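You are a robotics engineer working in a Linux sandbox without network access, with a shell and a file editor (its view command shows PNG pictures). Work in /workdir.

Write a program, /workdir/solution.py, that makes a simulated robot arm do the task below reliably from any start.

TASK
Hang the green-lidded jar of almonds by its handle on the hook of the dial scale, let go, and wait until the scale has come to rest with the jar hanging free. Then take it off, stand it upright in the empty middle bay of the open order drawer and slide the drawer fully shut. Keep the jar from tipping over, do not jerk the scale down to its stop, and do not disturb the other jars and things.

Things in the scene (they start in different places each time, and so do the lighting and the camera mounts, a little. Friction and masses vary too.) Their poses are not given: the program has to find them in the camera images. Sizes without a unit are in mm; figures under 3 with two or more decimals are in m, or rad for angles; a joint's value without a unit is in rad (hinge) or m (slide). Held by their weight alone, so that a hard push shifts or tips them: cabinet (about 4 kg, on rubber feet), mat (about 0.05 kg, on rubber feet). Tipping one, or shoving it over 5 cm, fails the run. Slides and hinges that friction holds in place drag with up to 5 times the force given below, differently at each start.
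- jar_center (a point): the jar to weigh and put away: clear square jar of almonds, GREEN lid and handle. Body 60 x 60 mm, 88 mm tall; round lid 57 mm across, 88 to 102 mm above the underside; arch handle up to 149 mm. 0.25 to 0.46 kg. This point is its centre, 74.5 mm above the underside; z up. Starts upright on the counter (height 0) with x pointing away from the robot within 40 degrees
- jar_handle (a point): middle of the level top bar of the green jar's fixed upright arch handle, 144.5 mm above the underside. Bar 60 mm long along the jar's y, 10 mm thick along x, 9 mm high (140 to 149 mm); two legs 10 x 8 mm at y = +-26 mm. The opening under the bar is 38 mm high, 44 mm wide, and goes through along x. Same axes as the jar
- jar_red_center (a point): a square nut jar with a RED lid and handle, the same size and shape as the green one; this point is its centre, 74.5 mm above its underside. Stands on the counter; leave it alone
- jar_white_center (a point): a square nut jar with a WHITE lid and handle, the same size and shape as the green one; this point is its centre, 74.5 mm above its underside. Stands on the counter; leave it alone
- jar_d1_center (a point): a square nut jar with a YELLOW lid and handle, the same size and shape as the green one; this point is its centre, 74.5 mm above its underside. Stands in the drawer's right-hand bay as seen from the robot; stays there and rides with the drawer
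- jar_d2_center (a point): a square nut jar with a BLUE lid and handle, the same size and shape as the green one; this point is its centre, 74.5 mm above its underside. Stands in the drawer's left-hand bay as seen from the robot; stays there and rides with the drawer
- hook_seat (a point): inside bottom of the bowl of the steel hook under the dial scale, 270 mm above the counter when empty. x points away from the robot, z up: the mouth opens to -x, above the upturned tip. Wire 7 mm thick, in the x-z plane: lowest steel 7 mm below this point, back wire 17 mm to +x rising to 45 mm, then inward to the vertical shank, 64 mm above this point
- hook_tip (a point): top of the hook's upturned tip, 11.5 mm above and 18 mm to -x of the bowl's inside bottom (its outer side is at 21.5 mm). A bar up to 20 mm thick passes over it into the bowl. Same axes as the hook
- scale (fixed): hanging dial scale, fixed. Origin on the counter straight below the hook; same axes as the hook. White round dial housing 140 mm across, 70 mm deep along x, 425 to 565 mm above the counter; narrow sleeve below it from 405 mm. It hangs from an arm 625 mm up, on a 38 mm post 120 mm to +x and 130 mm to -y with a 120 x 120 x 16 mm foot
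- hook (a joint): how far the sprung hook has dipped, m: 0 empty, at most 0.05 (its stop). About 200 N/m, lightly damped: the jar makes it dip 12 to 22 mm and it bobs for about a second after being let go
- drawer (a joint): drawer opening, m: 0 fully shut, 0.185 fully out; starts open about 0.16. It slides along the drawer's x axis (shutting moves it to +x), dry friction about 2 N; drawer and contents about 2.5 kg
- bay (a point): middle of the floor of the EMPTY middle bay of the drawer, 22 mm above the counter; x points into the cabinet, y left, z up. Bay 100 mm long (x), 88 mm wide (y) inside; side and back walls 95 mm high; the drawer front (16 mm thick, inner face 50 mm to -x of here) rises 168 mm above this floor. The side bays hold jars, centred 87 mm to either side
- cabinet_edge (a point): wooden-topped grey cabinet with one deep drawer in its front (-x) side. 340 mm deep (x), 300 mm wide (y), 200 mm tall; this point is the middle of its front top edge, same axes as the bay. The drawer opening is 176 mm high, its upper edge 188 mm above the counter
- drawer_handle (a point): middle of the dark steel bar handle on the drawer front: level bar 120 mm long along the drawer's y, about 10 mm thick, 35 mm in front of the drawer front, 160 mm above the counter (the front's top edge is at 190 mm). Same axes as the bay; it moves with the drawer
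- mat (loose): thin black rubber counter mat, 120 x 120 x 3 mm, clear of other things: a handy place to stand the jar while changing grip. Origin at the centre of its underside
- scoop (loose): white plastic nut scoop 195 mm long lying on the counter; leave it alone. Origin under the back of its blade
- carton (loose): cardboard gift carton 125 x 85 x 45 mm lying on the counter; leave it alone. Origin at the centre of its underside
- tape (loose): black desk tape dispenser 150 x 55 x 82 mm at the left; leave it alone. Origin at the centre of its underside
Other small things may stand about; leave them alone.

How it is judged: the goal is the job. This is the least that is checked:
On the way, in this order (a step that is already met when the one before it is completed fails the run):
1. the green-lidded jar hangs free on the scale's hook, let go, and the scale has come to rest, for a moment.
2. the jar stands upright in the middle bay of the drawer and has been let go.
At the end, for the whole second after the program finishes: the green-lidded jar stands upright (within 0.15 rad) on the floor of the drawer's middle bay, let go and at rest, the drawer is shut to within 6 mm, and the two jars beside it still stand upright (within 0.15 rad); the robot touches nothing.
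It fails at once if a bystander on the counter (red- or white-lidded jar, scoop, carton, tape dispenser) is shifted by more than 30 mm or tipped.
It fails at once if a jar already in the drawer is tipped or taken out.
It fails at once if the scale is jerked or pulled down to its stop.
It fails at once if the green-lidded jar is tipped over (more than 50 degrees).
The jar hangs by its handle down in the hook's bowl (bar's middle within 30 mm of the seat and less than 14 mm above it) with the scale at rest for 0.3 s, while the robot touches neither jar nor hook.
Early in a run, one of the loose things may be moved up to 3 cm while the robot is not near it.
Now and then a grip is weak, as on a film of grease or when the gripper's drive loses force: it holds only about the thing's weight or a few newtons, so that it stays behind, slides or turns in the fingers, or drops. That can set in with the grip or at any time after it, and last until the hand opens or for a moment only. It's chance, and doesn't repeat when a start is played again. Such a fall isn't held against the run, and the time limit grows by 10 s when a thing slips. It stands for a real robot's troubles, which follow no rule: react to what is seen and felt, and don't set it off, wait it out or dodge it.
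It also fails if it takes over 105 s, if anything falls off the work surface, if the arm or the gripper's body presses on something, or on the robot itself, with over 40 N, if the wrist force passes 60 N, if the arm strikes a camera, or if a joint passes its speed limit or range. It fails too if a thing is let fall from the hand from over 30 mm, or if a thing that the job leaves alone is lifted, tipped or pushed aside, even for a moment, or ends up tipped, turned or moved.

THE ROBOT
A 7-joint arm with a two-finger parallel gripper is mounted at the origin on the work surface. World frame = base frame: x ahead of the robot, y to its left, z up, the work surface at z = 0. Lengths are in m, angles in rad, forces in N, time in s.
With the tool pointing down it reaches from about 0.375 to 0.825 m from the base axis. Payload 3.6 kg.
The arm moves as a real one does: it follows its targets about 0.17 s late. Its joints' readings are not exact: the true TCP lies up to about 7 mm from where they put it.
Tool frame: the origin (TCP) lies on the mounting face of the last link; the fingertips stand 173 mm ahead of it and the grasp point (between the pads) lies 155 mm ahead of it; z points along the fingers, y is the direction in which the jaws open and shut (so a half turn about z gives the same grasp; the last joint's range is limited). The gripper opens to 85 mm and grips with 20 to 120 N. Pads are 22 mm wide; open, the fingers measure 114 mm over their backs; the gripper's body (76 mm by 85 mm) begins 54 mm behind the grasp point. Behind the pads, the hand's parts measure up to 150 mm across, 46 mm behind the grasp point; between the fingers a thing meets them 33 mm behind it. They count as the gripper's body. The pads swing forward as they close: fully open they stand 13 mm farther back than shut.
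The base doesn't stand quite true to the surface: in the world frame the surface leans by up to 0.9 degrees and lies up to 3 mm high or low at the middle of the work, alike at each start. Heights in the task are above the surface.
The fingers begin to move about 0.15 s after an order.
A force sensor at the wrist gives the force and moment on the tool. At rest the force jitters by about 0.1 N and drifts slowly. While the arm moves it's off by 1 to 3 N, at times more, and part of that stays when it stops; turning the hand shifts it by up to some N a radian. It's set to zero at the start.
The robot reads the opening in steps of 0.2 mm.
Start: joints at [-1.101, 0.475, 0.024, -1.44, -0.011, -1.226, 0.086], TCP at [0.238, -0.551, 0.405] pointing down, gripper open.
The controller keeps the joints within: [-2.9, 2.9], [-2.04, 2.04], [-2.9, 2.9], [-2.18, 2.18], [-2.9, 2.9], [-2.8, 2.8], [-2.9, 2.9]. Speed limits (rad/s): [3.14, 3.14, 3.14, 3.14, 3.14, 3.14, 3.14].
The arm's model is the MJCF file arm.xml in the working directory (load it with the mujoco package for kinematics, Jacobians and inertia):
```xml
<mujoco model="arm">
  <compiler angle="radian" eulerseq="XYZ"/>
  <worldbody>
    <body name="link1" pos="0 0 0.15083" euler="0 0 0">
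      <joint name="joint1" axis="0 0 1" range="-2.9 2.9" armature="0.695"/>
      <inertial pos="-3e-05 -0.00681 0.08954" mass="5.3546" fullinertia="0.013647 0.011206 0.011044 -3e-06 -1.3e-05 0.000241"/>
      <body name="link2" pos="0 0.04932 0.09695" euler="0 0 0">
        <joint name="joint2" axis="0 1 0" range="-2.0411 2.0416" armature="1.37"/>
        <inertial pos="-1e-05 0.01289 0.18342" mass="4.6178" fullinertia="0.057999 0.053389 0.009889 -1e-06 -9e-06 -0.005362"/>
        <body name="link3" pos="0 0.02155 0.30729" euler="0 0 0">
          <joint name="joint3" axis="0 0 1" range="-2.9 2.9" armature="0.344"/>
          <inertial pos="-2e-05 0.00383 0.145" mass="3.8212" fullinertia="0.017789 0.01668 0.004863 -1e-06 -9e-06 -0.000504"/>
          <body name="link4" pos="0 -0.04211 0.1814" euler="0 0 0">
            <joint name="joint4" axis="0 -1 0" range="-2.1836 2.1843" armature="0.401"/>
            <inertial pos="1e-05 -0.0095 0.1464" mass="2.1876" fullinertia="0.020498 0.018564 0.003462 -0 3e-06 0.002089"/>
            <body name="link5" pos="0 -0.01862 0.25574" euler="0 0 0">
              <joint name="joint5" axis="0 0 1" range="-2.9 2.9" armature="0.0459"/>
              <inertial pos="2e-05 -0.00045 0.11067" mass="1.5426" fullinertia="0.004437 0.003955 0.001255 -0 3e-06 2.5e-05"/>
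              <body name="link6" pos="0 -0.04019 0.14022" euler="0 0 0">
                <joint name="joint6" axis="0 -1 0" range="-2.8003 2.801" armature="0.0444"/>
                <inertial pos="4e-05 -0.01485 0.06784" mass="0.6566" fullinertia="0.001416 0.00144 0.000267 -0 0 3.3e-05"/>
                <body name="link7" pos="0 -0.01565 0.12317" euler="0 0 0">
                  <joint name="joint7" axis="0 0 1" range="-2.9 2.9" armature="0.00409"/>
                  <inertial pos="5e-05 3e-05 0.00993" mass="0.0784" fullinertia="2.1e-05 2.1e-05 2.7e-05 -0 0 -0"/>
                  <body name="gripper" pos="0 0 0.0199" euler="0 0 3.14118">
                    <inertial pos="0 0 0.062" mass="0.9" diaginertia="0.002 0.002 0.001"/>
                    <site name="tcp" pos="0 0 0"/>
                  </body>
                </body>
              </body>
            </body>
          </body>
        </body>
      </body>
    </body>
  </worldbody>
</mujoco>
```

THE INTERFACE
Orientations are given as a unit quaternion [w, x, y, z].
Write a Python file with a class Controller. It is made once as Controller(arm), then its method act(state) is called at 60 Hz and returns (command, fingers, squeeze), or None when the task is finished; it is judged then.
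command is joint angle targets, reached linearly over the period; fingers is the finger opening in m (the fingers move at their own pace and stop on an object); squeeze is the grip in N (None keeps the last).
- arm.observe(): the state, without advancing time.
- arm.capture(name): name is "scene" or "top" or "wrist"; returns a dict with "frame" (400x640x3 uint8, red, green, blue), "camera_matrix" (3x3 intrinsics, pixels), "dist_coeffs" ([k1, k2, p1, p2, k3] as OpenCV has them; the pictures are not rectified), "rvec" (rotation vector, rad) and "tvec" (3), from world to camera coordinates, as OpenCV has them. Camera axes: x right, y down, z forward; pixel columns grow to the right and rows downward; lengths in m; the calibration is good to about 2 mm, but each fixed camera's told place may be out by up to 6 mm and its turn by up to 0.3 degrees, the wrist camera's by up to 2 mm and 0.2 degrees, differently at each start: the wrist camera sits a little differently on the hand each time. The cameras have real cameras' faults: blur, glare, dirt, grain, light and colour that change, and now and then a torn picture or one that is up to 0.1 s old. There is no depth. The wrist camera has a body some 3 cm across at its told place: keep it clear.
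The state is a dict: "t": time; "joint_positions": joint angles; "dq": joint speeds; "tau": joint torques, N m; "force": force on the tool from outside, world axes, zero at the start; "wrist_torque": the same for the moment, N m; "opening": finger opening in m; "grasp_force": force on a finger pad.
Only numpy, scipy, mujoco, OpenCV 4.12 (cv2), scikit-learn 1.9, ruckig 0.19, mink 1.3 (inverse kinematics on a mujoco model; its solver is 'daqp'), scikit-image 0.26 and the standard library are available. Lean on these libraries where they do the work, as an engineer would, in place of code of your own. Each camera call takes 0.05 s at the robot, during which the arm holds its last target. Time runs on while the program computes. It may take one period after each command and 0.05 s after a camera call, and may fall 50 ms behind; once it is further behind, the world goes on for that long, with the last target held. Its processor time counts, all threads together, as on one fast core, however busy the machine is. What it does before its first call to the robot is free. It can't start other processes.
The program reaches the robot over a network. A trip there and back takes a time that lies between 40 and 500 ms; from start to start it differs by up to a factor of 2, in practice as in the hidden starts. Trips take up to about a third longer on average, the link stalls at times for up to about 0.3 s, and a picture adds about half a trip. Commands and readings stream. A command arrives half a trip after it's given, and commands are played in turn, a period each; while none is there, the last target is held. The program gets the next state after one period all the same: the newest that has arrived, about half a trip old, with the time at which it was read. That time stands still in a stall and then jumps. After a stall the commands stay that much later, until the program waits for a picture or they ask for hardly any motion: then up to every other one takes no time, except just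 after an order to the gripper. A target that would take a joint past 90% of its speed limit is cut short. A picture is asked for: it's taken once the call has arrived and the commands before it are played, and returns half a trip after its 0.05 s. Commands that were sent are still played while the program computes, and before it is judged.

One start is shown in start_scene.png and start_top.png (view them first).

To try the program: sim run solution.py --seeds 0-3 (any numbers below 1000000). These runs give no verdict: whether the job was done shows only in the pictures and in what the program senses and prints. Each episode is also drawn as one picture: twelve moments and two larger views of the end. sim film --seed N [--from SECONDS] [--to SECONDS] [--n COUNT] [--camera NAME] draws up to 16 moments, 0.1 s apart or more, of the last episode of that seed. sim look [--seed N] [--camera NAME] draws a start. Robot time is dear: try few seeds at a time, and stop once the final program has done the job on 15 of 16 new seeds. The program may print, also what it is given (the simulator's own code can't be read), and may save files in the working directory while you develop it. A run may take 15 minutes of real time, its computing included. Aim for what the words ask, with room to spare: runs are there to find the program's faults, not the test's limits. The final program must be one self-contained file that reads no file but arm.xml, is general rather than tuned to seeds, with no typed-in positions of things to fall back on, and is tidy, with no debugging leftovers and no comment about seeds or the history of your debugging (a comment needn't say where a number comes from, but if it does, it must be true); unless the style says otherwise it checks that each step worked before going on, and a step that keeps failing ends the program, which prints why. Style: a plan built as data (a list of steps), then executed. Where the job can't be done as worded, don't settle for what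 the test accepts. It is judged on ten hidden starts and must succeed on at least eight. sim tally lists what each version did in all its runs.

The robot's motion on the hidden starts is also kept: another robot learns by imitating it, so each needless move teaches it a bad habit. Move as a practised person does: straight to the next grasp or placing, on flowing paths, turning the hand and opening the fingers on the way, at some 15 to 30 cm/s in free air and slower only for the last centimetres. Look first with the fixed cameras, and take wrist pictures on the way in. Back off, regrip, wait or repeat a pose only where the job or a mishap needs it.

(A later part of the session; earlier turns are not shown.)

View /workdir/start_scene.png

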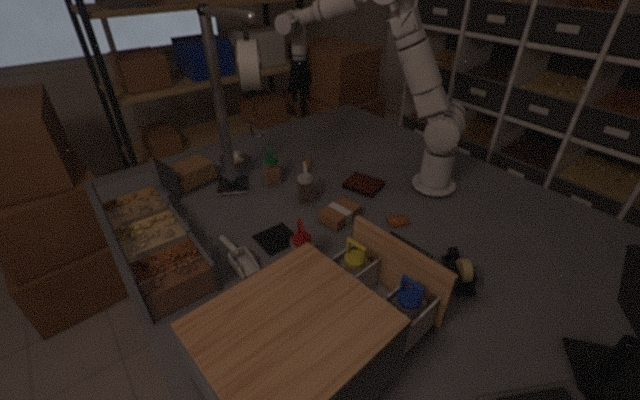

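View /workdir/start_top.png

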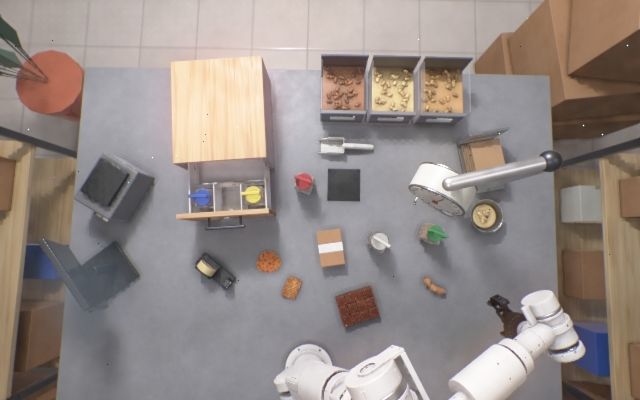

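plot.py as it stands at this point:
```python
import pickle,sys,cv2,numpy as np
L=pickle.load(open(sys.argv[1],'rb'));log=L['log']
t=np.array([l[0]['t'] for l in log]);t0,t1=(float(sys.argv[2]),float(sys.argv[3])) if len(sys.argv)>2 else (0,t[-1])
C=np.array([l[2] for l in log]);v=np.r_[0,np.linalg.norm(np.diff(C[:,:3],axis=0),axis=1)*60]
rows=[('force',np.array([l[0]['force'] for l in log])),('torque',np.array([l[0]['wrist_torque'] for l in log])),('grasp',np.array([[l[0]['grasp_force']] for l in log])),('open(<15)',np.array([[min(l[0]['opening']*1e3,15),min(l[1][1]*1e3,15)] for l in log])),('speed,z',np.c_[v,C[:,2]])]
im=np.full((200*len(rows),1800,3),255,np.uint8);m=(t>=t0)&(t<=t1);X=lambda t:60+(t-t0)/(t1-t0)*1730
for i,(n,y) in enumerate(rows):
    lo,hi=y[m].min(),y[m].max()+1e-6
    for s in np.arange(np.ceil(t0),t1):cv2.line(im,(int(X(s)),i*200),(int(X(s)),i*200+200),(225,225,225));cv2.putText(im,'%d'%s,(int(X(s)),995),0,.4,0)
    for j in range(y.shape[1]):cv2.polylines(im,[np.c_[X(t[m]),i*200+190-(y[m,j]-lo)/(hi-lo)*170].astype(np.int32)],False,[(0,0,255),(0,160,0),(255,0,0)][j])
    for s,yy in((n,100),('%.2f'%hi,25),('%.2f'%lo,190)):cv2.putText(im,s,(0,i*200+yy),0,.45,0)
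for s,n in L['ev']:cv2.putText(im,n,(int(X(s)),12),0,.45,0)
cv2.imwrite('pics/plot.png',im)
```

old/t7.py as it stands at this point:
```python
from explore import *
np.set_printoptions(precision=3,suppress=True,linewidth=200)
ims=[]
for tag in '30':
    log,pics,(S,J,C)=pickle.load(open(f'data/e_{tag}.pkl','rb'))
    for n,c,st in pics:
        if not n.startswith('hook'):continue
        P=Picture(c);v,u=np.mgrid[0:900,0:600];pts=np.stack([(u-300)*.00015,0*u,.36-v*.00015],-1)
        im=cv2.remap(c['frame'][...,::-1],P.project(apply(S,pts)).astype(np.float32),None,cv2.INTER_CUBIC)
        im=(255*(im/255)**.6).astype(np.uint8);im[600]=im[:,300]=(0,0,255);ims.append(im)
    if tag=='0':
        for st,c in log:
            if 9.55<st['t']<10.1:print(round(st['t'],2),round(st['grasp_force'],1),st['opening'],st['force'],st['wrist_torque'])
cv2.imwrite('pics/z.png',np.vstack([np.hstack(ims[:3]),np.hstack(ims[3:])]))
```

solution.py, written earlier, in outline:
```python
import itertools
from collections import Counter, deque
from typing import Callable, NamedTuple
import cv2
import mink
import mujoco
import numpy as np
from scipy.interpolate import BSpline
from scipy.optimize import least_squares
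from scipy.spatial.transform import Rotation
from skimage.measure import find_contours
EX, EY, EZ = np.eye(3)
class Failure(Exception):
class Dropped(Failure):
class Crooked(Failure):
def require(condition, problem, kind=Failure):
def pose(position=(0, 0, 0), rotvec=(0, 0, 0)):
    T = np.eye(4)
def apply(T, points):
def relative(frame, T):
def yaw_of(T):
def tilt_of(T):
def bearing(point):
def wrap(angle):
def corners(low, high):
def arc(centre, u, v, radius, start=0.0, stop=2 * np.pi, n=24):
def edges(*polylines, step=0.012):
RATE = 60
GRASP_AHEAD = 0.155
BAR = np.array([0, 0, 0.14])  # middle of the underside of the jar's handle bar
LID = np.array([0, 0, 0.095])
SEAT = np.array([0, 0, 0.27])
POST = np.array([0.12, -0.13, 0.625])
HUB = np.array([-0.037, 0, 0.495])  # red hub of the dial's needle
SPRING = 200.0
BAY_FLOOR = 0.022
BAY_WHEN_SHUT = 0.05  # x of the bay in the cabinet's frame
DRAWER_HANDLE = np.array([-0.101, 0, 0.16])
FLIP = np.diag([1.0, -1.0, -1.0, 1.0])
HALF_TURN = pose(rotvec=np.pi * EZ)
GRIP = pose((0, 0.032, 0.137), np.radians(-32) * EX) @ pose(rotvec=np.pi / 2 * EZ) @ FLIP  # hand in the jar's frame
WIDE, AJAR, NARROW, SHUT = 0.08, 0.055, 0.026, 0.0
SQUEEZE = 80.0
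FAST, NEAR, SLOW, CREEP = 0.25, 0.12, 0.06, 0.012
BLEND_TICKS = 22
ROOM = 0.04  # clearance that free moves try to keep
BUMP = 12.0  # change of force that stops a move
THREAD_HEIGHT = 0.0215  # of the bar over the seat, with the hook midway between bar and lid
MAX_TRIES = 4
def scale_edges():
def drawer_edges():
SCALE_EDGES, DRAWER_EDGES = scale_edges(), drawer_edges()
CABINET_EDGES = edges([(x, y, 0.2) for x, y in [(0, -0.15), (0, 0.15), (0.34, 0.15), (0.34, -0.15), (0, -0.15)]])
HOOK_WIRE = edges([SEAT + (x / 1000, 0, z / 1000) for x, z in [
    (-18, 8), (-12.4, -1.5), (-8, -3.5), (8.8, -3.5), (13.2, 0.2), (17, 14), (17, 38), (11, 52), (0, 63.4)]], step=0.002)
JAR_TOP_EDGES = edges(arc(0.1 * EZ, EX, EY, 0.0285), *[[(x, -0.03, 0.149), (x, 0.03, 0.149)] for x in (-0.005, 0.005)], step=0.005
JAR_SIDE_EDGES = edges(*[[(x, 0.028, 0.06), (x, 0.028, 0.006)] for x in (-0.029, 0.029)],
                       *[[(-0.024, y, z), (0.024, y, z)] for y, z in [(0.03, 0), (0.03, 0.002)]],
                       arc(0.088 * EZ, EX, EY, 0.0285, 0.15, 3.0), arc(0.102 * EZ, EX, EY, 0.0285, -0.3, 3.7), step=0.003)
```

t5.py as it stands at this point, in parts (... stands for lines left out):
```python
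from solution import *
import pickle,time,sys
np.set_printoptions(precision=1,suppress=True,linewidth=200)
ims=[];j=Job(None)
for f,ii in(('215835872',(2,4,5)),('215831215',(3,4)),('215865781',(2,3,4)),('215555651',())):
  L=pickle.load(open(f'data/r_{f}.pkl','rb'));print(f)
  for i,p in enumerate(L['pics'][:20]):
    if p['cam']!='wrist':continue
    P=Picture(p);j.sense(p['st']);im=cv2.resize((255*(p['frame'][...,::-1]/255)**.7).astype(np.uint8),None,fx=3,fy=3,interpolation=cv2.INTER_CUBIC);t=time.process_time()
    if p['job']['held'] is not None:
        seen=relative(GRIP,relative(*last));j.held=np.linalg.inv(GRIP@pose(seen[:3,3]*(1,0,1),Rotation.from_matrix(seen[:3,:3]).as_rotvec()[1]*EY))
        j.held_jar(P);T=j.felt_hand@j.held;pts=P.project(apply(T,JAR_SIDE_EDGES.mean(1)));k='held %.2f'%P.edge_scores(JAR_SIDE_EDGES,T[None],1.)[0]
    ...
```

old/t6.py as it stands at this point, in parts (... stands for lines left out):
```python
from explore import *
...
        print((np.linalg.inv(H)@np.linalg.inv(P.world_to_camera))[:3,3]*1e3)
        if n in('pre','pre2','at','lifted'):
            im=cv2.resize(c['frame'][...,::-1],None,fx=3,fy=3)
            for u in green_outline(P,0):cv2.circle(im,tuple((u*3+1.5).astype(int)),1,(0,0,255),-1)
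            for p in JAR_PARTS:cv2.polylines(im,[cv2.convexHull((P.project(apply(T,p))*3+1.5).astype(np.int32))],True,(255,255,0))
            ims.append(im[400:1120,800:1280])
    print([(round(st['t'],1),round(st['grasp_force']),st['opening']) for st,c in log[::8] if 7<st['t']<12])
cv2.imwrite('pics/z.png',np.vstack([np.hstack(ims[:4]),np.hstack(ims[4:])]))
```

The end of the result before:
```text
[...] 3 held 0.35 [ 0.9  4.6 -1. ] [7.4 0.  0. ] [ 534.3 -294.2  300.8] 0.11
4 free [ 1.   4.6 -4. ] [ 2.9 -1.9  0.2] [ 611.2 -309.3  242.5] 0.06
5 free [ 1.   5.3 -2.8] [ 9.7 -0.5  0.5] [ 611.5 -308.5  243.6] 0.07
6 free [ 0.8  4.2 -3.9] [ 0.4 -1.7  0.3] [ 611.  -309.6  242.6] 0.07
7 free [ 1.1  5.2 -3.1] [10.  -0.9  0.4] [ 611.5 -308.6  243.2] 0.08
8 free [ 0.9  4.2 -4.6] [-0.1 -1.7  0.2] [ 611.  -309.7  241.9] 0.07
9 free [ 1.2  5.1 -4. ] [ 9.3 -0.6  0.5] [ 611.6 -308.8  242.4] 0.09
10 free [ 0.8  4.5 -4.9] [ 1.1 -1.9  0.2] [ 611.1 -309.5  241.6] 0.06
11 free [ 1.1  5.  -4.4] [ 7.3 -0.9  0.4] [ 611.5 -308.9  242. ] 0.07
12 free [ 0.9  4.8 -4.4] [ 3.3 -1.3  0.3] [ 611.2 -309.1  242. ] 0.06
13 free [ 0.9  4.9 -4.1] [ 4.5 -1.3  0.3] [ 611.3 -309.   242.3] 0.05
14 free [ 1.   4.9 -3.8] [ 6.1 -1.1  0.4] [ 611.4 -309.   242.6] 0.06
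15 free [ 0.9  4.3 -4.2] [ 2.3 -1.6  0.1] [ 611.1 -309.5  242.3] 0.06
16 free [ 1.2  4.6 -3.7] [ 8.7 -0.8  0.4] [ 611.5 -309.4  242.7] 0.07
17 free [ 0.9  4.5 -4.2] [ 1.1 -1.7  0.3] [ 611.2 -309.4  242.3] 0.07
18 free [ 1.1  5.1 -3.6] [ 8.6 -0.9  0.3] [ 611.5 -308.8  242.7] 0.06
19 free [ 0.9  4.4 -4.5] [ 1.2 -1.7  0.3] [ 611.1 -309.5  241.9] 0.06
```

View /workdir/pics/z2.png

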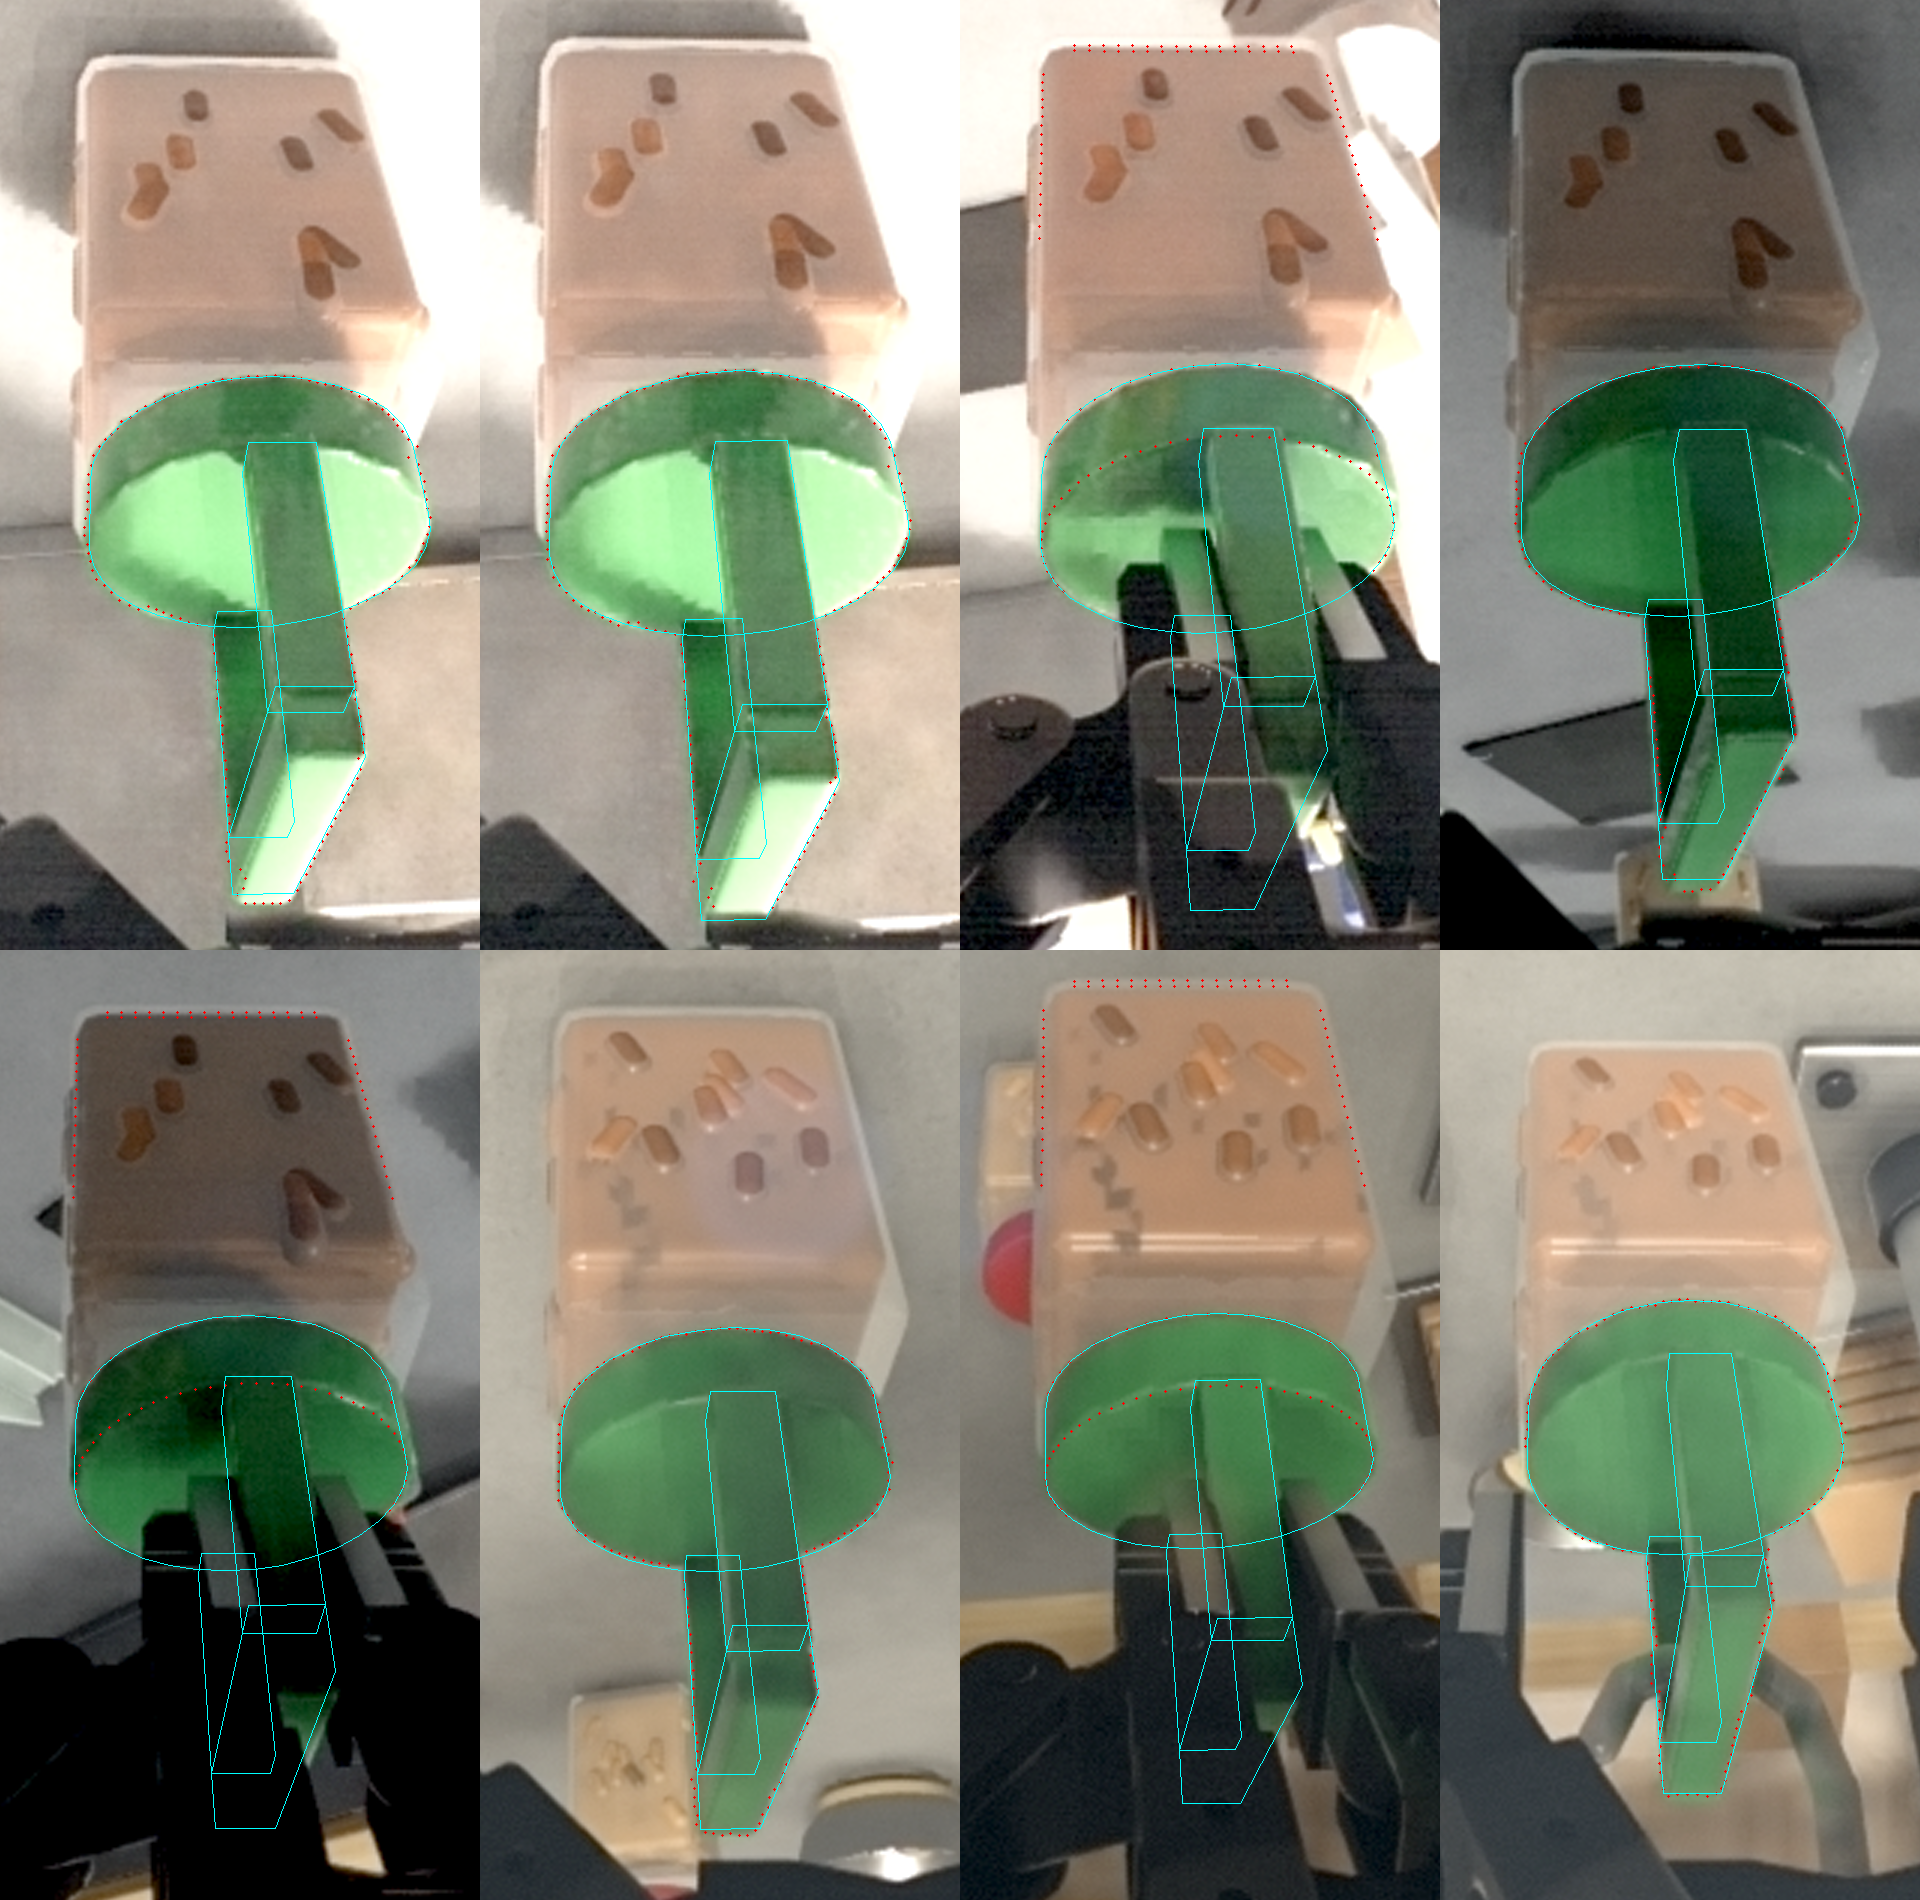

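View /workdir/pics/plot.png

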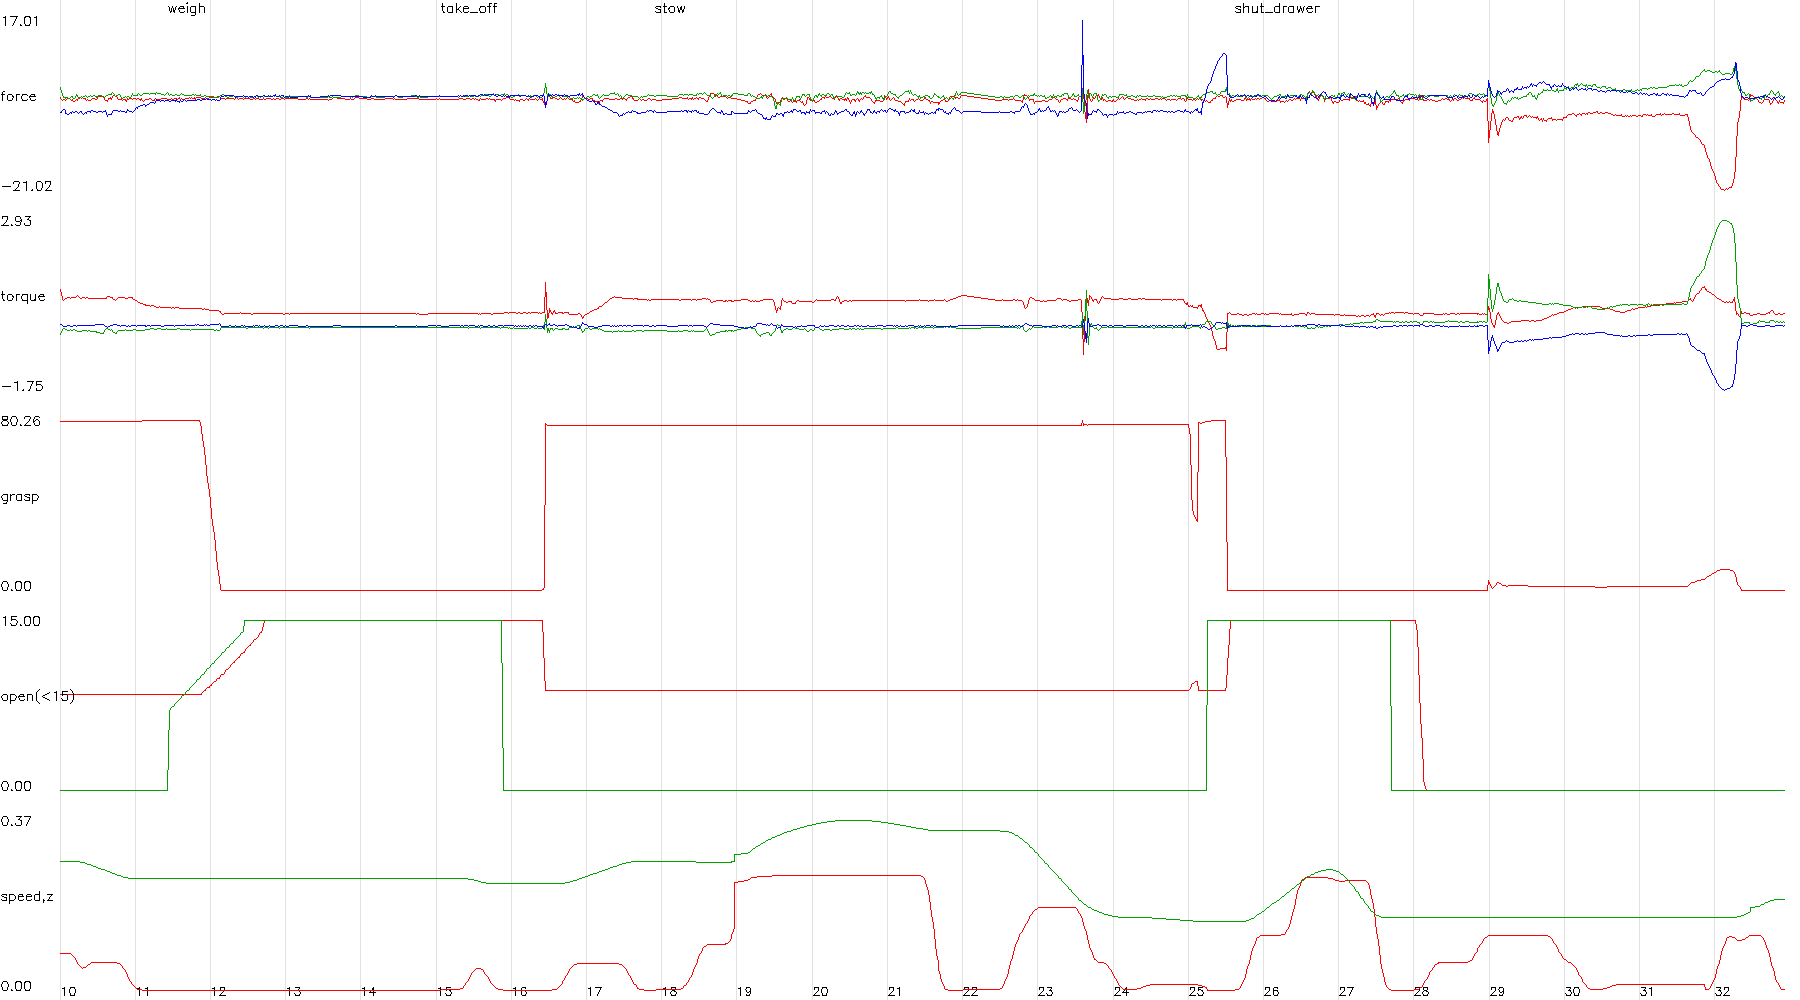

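```bash
cd /workdir; sim film --seed 2 --from 23.0 --to 24.1 --n 12 --camera wrist; python plot.py data/r_215865781.pkl 6 10; cat > t6.py <<'E'
from solution import *
import pickle,time,sys
np.set_printoptions(precision=2,suppress=True,linewidth=220)
j=Job(None);zs=np.arange(-4,9)*1e-3;print(zs*1e3)
for f,ii in(('215835872',(2,4)),('215831215',(2,3)),('215865781',(2,4,5,6,7))):
  L=pickle.load(open(f'data/r_{f}.pkl','rb'))
  for i in ii:
    p=L['pics'][i];P=Picture(p);j.sense(p['st']);T=j.free_jar(P,p['job']['jar'],.05 if p['step']=='weigh' else .002)
    print(f,i,np.array([P.edge_scores(edges([(-.022,.03,z),(.022,.03,z)],step=.003),T[None],1.)[0] for z in zs]),np.degrees(Rotation.from_matrix(relative(T,fit_held_jar(P,T))[:3,:3]).as_rotvec()[0]).round(1))
p=L['pics'][13];P=Picture(p);D,C=fit_drawer(P,p['job']['drawer'],p['job']['cabinet'])
im=cv2.resize(p['frame'][...,::-1],None,fx=2.5,fy=2.5,interpolation=cv2.INTER_CUBIC)
for u in P.project(np.vstack([apply(D,DRAWER_EDGES.mean(1)),apply(C,CABINET_EDGES.mean(1))])):cv2.circle(im,tuple((u*2.5+1).astype(int)),1,(0,0,255),-1)
cv2.imwrite('pics/z.png',im)
for st,c,co in L['log']:
    if 23.55<st['t']<23.72:print(round(st['t'],3),st['force'],st['wrist_torque'],relative(D,j.kinematics.hand(st['joint_positions'])@p['job']['held'])[:3,3]*1e3)
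E
python t6.py
```

View /workdir/pics/z.png

View /workdir/pics/plot.png

```text
picture: /workdir/pics/part_1_2.png
[-4. -3. -2. -1.  0.  1.  2.  3.  4.  5.  6.  7.  8.]
215835872 2 [0.27 0.28 0.29 0.26 0.27 0.63 0.8  0.8  0.7  0.53 0.63 0.63 0.51] -0.6
215835872 4 [0.23 0.27 0.34 0.37 0.33 0.61 0.78 0.82 0.76 0.49 0.6  0.65 0.55] -2.1
215831215 2 [0.37 0.39 0.39 0.36 0.33 0.67 0.82 0.85 0.8  0.55 0.58 0.62 0.53] -0.6
215831215 3 [0.4  0.46 0.44 0.36 0.45 0.69 0.82 0.84 0.78 0.52 0.55 0.59 0.51] -0.6
215865781 2 [0.14 0.34 0.52 0.6  0.53 0.32 0.43 0.44 0.36 0.24 0.21 0.2  0.17] 0.8
215865781 4 [-0.01 -0.    0.    0.    0.01  0.03  0.16  0.29  0.41  0.38  0.35  0.37  0.51] -2.4
215865781 5 [0.02 0.02 0.03 0.09 0.25 0.39 0.4  0.3  0.36 0.42 0.39 0.32 0.26] -0.6
215865781 6 [ 0.01  0.   -0.01 -0.01 -0.    0.    0.01  0.03  0.12  0.3   0.37  0.39  0.26] -3.1
215865781 7 [0.01 0.02 0.04 0.17 0.33 0.4  0.36 0.32 0.4  0.45 0.41 0.3  0.24] -1.4
23.558 [-0.13 -0.12 -3.58] [ 0.73 -0.03  0.02] [  8.48   6.   116.81]
23.575 [-0.42 -0.07 -3.21] [ 0.72 -0.03 -0.  ] [  8.52   5.96 113.83]
23.592 [ 1.68  1.56 17.01] [0.1  0.33 0.01] [  9.16   3.74 112.71]
23.608 [ 1.43 -3.85  1.6 ] [-0.78 -0.22  0.19] [  8.89   3.44 110.58]
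23.625 [-2.84 -2.93 -0.85] [-0.11  0.05 -0.01] [  7.94   3.89 107.37]
23.642 [-6.02 -0.31 -1.6 ] [ 0.86  0.99 -0.43] [  8.18   4.96 103.5 ]
23.658 [-0.9   1.13 -5.04] [ 0.71 -0.13  0.08] [ 8.82  5.46 99.7 ]
23.675 [ 1.56 -0.23 -3.98] [ 0.57 -0.51  0.22] [ 9.37  5.25 96.32]
23.692 [-0.56  0.57 -4.16] [ 0.86 -0.04  0.  ] [ 9.34  5.07 93.07]
23.708 [-1.12  0.33 -4.2 ] [ 0.79  0.08 -0.02] [ 9.19  4.77 89.98]
```

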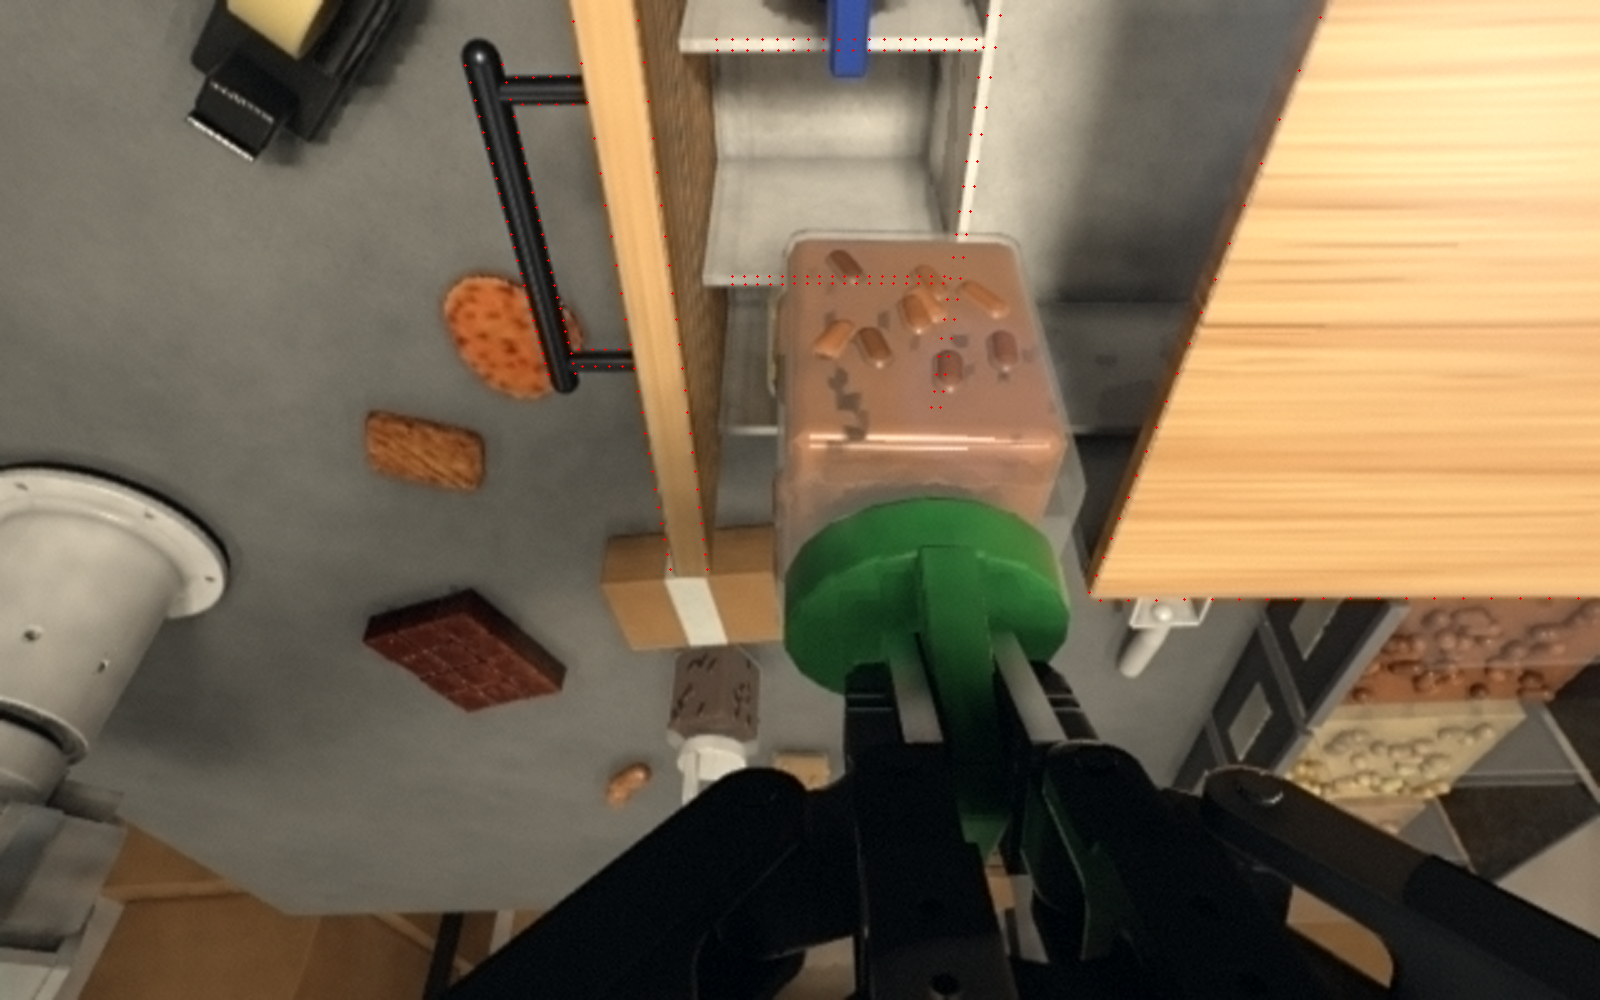

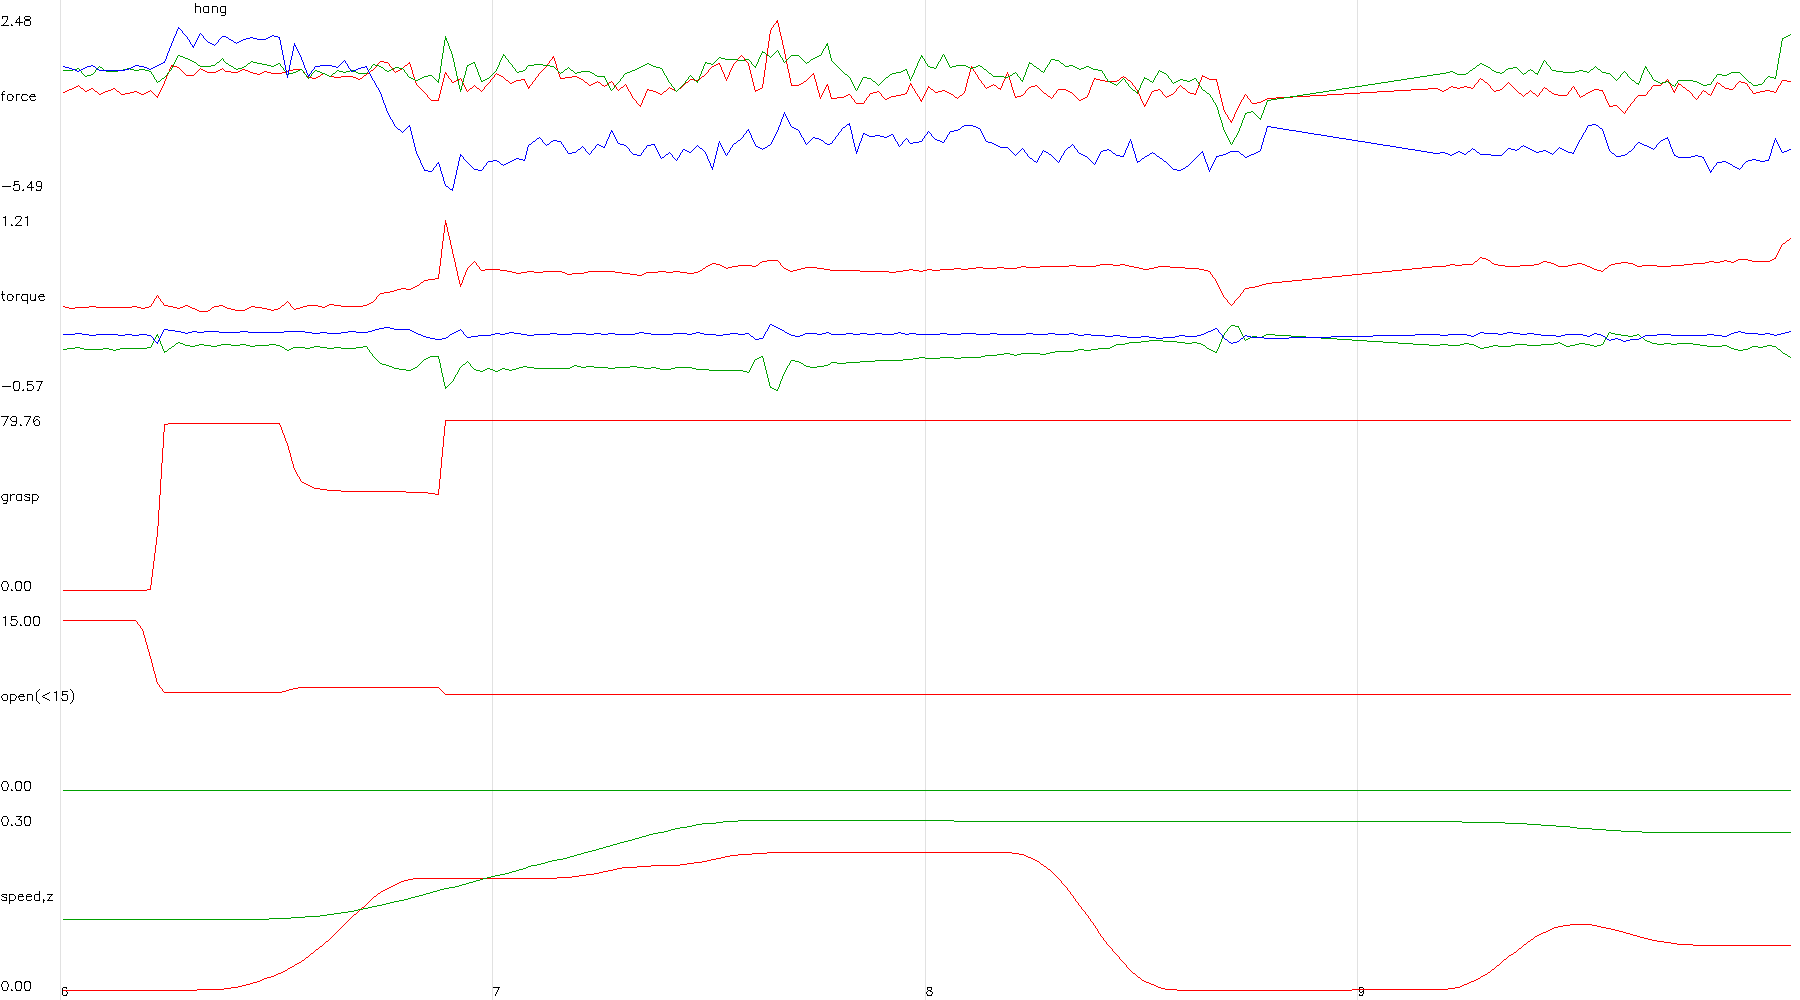

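```bash
cd /workdir; cat > t7.py <<'E'
from solution import *
import pickle,sys
np.set_printoptions(precision=1,suppress=True,linewidth=220)
k=Kinematics();L=pickle.load(open(sys.argv[1],'rb'));log=L['log']
C=np.array([l[2][:3] for l in log]);Q=np.array([l[1][0] for l in log])
for i in range(0,len(log),6):
    st=log[i][0]
    if not float(sys.argv[2])<st['t']<float(sys.argv[3]):continue
    p=k.hand(st['joint_positions'])[:3,3];s=np.linspace(max(0,i-40),i,400);c=np.c_[[np.interp(s,np.arange(len(C)),x) for x in C.T]].T
    n=np.linalg.norm(c-p,axis=1).argmin();q=np.array([np.interp(i-16,np.arange(len(C)),x) for x in Q.T])
    print(round(st['t'],2),'lag %.2f'%((i-s[n])/60),(p-c[n])*1e3,'dq',st['dq']*10,'qerr',(st['joint_positions']-q)*1e3)
E
python t7.py data/r_215865781.pkl 22.3 25.3;python t7.py data/r_215865781.pkl 8 11.4
```

```text
22.56 lag 0.41 [ 1.  -0.6  0.5] dq [-0.1  0.1 -0.   0.1 -0.  -0.  -0. ] qerr [-1.8 -1.3  0.  -1.  -0.6  0.5  0.3]
22.66 lag 0.51 [ 1.6 -1.   0.3] dq [-0.1  0.1 -0.   0.   0.   0.  -0. ] qerr [-2.9 -0.7 -0.  -0.6 -0.6  0.3  0.2]
22.76 lag 0.63 [ 2.4 -1.4  0.1] dq [-0.2  0.  -0.   0.   0.   0.   0. ] qerr [-4.4 -0.5 -0.1 -0.5 -0.7  0.2  0.2]
22.86 lag 0.25 [ 2.6 -3.1 -0.6] dq [ 0.3 -0.  -0.  -2.3  0.4  1.5  0.7] qerr [-5.   1.1 -0.9 -1.9 -1.2  2.6  1.9]
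22.96 lag 0.23 [ 2.8 -0.8 -0.9] dq [ 0.5 -0.9 -0.  -4.   0.3  2.5  1.2] qerr [-2.8  4.7  0.2 -3.4 -0.   3.3  2. ]
23.06 lag 0.24 [ 2.6  0.2 -0.5] dq [ 0.3 -0.8  0.  -4.5  0.4  3.2  1.4] qerr [-2.   7.3  0.4  3.7 -0.7 -0.  -0. ]
23.16 lag 0.25 [ 1.9  0.9 -0.1] dq [ 0.3 -0.3 -0.  -4.4  0.4  3.7  1.5] qerr [-0.8  8.3  0.1  7.2 -0.7 -1.8 -1.3]
23.26 lag 0.26 [ 0.9  1.4 -0.1] dq [ 0.2  0.  -0.  -4.   0.5  3.8  1.4] qerr [ 0.9  7.2 -0.3  7.2 -0.7 -3.  -1.7]
23.36 lag 0.27 [0.3 1.5 0. ] dq [ 0.1  0.  -0.  -3.6  0.4  3.7  1.4] qerr [ 1.9  3.2 -0.5  6.7 -0.9 -3.7 -1.7]
23.46 lag 0.28 [ 0.3  1.4 -0. ] dq [-0.   0.5 -0.  -3.3  0.3  3.7  1.3] qerr [ 1.9 -0.3 -0.6  6.7 -1.2 -4.  -1.7]
23.56 lag 0.28 [ 0.4  1.2 -0. ] dq [-0.   0.8  0.  -3.   0.3  3.5  1.2] qerr [ 1.6 -1.1 -0.7  6.2 -1.  -3.9 -1.6]
23.66 lag 0.29 [ 0.8  0.5 -0. ] dq [-0.1  1.3 -0.3 -2.9 -0.3  4.2  2.9] qerr [ 0.7 -2.2 -1.3  6.4 -0.4 -4.4 -5. ]
23.76 lag 0.29 [ 1.7 -0.9  0. ] dq [-0.2  1.1  0.  -2.3  0.1  3.2  1.1] qerr [-1.5 -1.6 -1.5  5.8 -0.9 -4.1 -5.2]
23.86 lag 0.29 [ 1.5 -0.8  0. ] dq [ 0.2  1.  -0.  -1.9  0.2  2.6  0.9] qerr [-1.2 -2.2 -1.6  6.3 -0.6 -5.5 -3.2]
23.96 lag 0.30 [ 0.8 -0.4  0. ] dq [ 0.1  0.7  0.  -1.2  0.   1.8  0.6] qerr [ 0.  -2.1 -1.8  5.  -0.3 -5.4 -2.8]
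24.06 lag 0.30 [ 0.6 -0.3 -0. ] dq [-0.   0.5  0.1 -0.9  0.   1.3  0.5] qerr [ 0.  -1.3 -1.3  3.  -0.3 -3.  -1.6]
24.16 lag 0.29 [ 0.6 -0.4 -0. ] dq [-0.1  0.5  0.  -0.7  0.   1.   0.3] qerr [-0.4 -0.9 -0.8  1.8 -0.2 -1.9 -1. ]
24.24 lag 0.32 [ 0.6 -0.8  0. ] dq [-0.1  0.3  0.  -0.4  0.   0.7  0.2] qerr [-1.1 -1.5 -0.5  2.3 -0.1 -3.3 -1.5]
24.36 lag 0.34 [ 0.4 -0.6 -0. ] dq [ 0.   0.1  0.  -0.2 -0.   0.2  0.1] qerr [-0.8 -0.8 -0.3  1.3 -0.1 -1.8 -0.8]
24.46 lag 0.40 [ 0.3 -0.3 -0. ] dq [ 0.   0.   0.  -0.   0.   0.1  0. ] qerr [-0.4 -0.4 -0.2  0.6 -0.1 -0.7 -0.3]
24.56 lag 0.47 [ 0.2 -0.1  0. ] dq [ 0.   0.   0.  -0.1  0.   0.1  0. ] qerr [-0.2 -0.2 -0.1  0.3 -0.1 -0.1 -0.1]
24.66 lag 0.28 [ 0.1 -0.   0. ] dq [ 0.   0.1 -0.  -0.1  0.   0.1  0. ] qerr [-0.  -0.1 -0.1  0.  -0.1  0.2  0.1]
24.76 lag 0.27 [ 0.1  0.  -0. ] dq [ 0.   0.1 -0.  -0.1  0.   0.2  0. ] qerr [ 0.  -0.  -0.   0.  -0.2  0.2  0. ]
24.86 lag 0.27 [ 0.  0. -0.] dq [-0.   0.1  0.  -0.1  0.   0.2  0.1] qerr [ 0.  -0.1 -0.   0.   0.1  0.  -0. ]
24.96 lag 0.27 [-0. -0. -0.] dq [-0.   0.1 -0.  -0.1  0.   0.  -3.5] qerr [-0.  -0.1 -0.   0.   0.1 -0.2  0.8]
25.06 lag 0.27 [-0.1 -0.1 -0. ] dq [ 0.   0.1  0.  -0.1 -0.   0.2  0.1] qerr [-0.  -0.  -0.1 -0.   0.  -0.3 -1.6]
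25.16 lag 0.27 [-0.  -0.1 -0. ] dq [-0.   0.1  0.  -0.1  0.   0.2  0.2] qerr [-0.   0.  -0.1 -0.1  0.  -0.2 -1. ]
25.26 lag 0.32 [-0.   0.2  0. ] dq [ 0.  -0.  -0.  -0.  -0.   0.1  0. ] qerr [ 0.3 -0.6 -0.1  0.7 -0.1 -1.   2.3]
8.07 lag 0.28 [ 0.3 -0.3  1.5] dq [-2.6 -4.1  0.  -7.3 -1.5  5.2 -2.8] qerr [ 2.8  3.   0.8 11.   2.6 -6.   1.2]
8.18 lag 0.28 [ 0.3 -0.4  1.8] dq [-2.7 -3.9 -0.  -6.8 -1.5  5.2 -3. ] qerr [ 2.9  2.8  0.7 11.2  2.8 -6.5  0.3]
8.28 lag 0.28 [ 0.4 -0.5  2. ] dq [-3.  -3.7 -0.  -6.4 -1.6  5.1 -3.2] qerr [ 2.9  2.5  0.7 11.   2.9 -6.6 -0.6]
8.38 lag 0.28 [ 0.6 -0.8  2.1] dq [-3.2 -3.4 -0.  -5.7 -1.6  4.9 -3.4] qerr [ 2.9  2.4  0.7 11.1  3.  -6.6 -1.1]
8.47 lag 0.28 [ 1.6 -1.1  2.3] dq [-3.5 -2.6 -0.  -4.4 -1.5  4.5 -3.6] qerr [ 2.9  3.8  0.6 13.7  3.4 -7.9 -1.4]
8.57 lag 0.29 [ 3.  -1.1  2.6] dq [-3.3 -1.2  0.  -2.1 -1.1  3.2 -3. ] qerr [  4.9   5.6  -0.4  17.1   4.7 -12.1   2.4]
8.68 lag 0.25 [-0.3 -0.2  2.9] dq [-1.4 -0.1 -1.4 -0.7 -0.8  1.6 -1.1] qerr [  1.3   3.1  -4.7  12.    4.5 -12.1   8.1]
8.78 lag 0.27 [-2.1 -2.2  1.9] dq [-0.4  0.   1.3 -0.2 -0.2  0.7 -0.7] qerr [-1.  -0.2 -4.   4.1  2.4 -6.9  5.2]
9.25 lag 0.41 [1.9 1.2 0.2] dq [ 0.1  0.  -0.1 -0.  -0.   0.  -0. ] qerr [ 2.5 -0.6  1.4  0.3  0.1 -0.2  0.1]
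9.35 lag 0.08 [0.3 1.5 0.6] dq [-0.1 -0.  -0.1  0.  -0.  -0.   0. ] qerr [ 2.  -0.6  1.   0.2  0.1 -0.3  0.1]
9.45 lag 0.21 [0.3 0.8 0.5] dq [-0.   0.  -0.   0.  -0.1  0.  -0. ] qerr [ 1.2 -0.6  0.5  0.2 -0.1 -0.2  0.1]
9.55 lag 0.29 [0.3 0.2 0.5] dq [ 0.   0.6 -0.  -0.  -0.5 -0.   0.4] qerr [ 0.6 -1.3  0.3 -0.8 -1.7 -0.   1. ]
9.65 lag 0.28 [-0.5 -1.3 -0.9] dq [ 0.2  1.8 -0.   1.1 -0.9  0.1  1. ] qerr [-1.9 -0.3 -0.1 -2.3 -1.7 -0.4 -0.3]
9.74 lag 0.29 [-0.4 -2.5 -0.8] dq [ 0.5  2.3 -0.   1.6 -1.   0.   1.1] qerr [-4.9 -3.1 -0.2 -3.   0.4 -0.2 -2.4]
9.85 lag 0.28 [-0.1 -2.4 -0.4] dq [ 0.6  2.2 -0.   1.9 -0.8  0.   0.7] qerr [-4.9 -2.1 -0.3 -1.1  1.9  0.7 -3.8]
9.95 lag 0.28 [ 0.1 -0.4  0.5] dq [ 0.7  1.9  0.   2.3 -0.3 -0.6  0. ] qerr [-1.1 -2.2 -0.6 -0.4  2.7  0.8 -4.3]
10.05 lag 0.27 [0.1 0.3 0.4] dq [-0.1  1.6  0.   2.5 -0.1 -0.9 -0.4] qerr [ 1.  -1.3 -1.1 -0.6  1.3  0.7 -0.8]
10.15 lag 0.27 [0.1 0.5 0.4] dq [ 0.1  1.6 -0.   2.6  0.  -0.8 -0.6] qerr [ 1.9 -0.8 -1.2 -0.9 -0.5  0.7  0.3]
10.25 lag 0.26 [0.3 1.1 0.6] dq [-0.1  1.6  0.   2.7 -0.  -0.9 -0.7] qerr [ 3.2 -0.7 -0.9 -0.9 -2.4  0.7  0.6]
10.35 lag 0.26 [0.1 0.8 0.5] dq [-0.2  1.6  0.   2.6  0.3 -0.8 -0.6] qerr [ 2.5 -0.7 -0.7 -1.1 -2.1  0.6  0.7]
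10.45 lag 0.27 [ 0.1  0.5 -0.1] dq [-0.2  1.4 -0.   2.   0.2 -0.4 -0.4] qerr [ 1.7 -1.4 -0.6 -3.7 -1.8  2.2  1.8]
10.55 lag 0.28 [-0.7  0.6 -1. ] dq [-0.1  0.9  0.   0.6  0.   0.   0.7] qerr [ 1.  -2.2  0.1 -6.2 -1.7  3.1  4. ]
10.65 lag 0.26 [-0.9  0.7 -0.1] dq [-0.1  0.6  0.  -0.   0.   0.9  0.5] qerr [ 0.3 -1.4  1.  -3.3 -0.5 -0.2  2. ]
10.75 lag 0.29 [ 1.4  0.8 -0. ] dq [-0.   0.4  0.  -0.6 -0.   1.   0.5] qerr [ 0.1 -0.7  1.3  3.7  1.7 -0.8  1.4]
10.85 lag 0.28 [ 1.2  0.9 -0. ] dq [-0.1  0.5 -0.  -1.  -0.4  1.   0.6] qerr [ 0.  -0.3  1.3  3.5  2.  -1.1  0.5]
10.95 lag 0.28 [ 0.9  0.7 -0. ] dq [-0.   0.5 -0.  -0.9 -0.3  1.1  0.7] qerr [-0.  -0.2  1.3  2.4  1.4 -1.   0.1]
11.05 lag 0.28 [ 0.6  0.4 -0. ] dq [-0.   0.4 -0.  -0.8 -0.3  0.9  1. ] qerr [-0.  -0.4  0.8  2.2  0.7 -1.4 -0.9]
11.14 lag 0.31 [0.4 0.1 0. ] dq [-0.   0.3 -0.  -0.5 -0.2  0.6  0.9] qerr [ 0.1 -1.1  0.4  2.8  0.7 -2.8 -2.7]
11.25 lag 0.34 [0.3 0.  0. ] dq [-0.   0.1  0.  -0.2 -0.1  0.2 -0.1] qerr [ 0.1 -0.9  0.2  1.9  0.3 -1.9 -1.2]
11.35 lag 0.41 [ 0.2 -0.  -0. ] dq [-0.   0.  -0.  -0.1 -0.   0.1 -0.5] qerr [ 0.1 -0.5  0.   1.  -0.  -0.8 -0.1]
```

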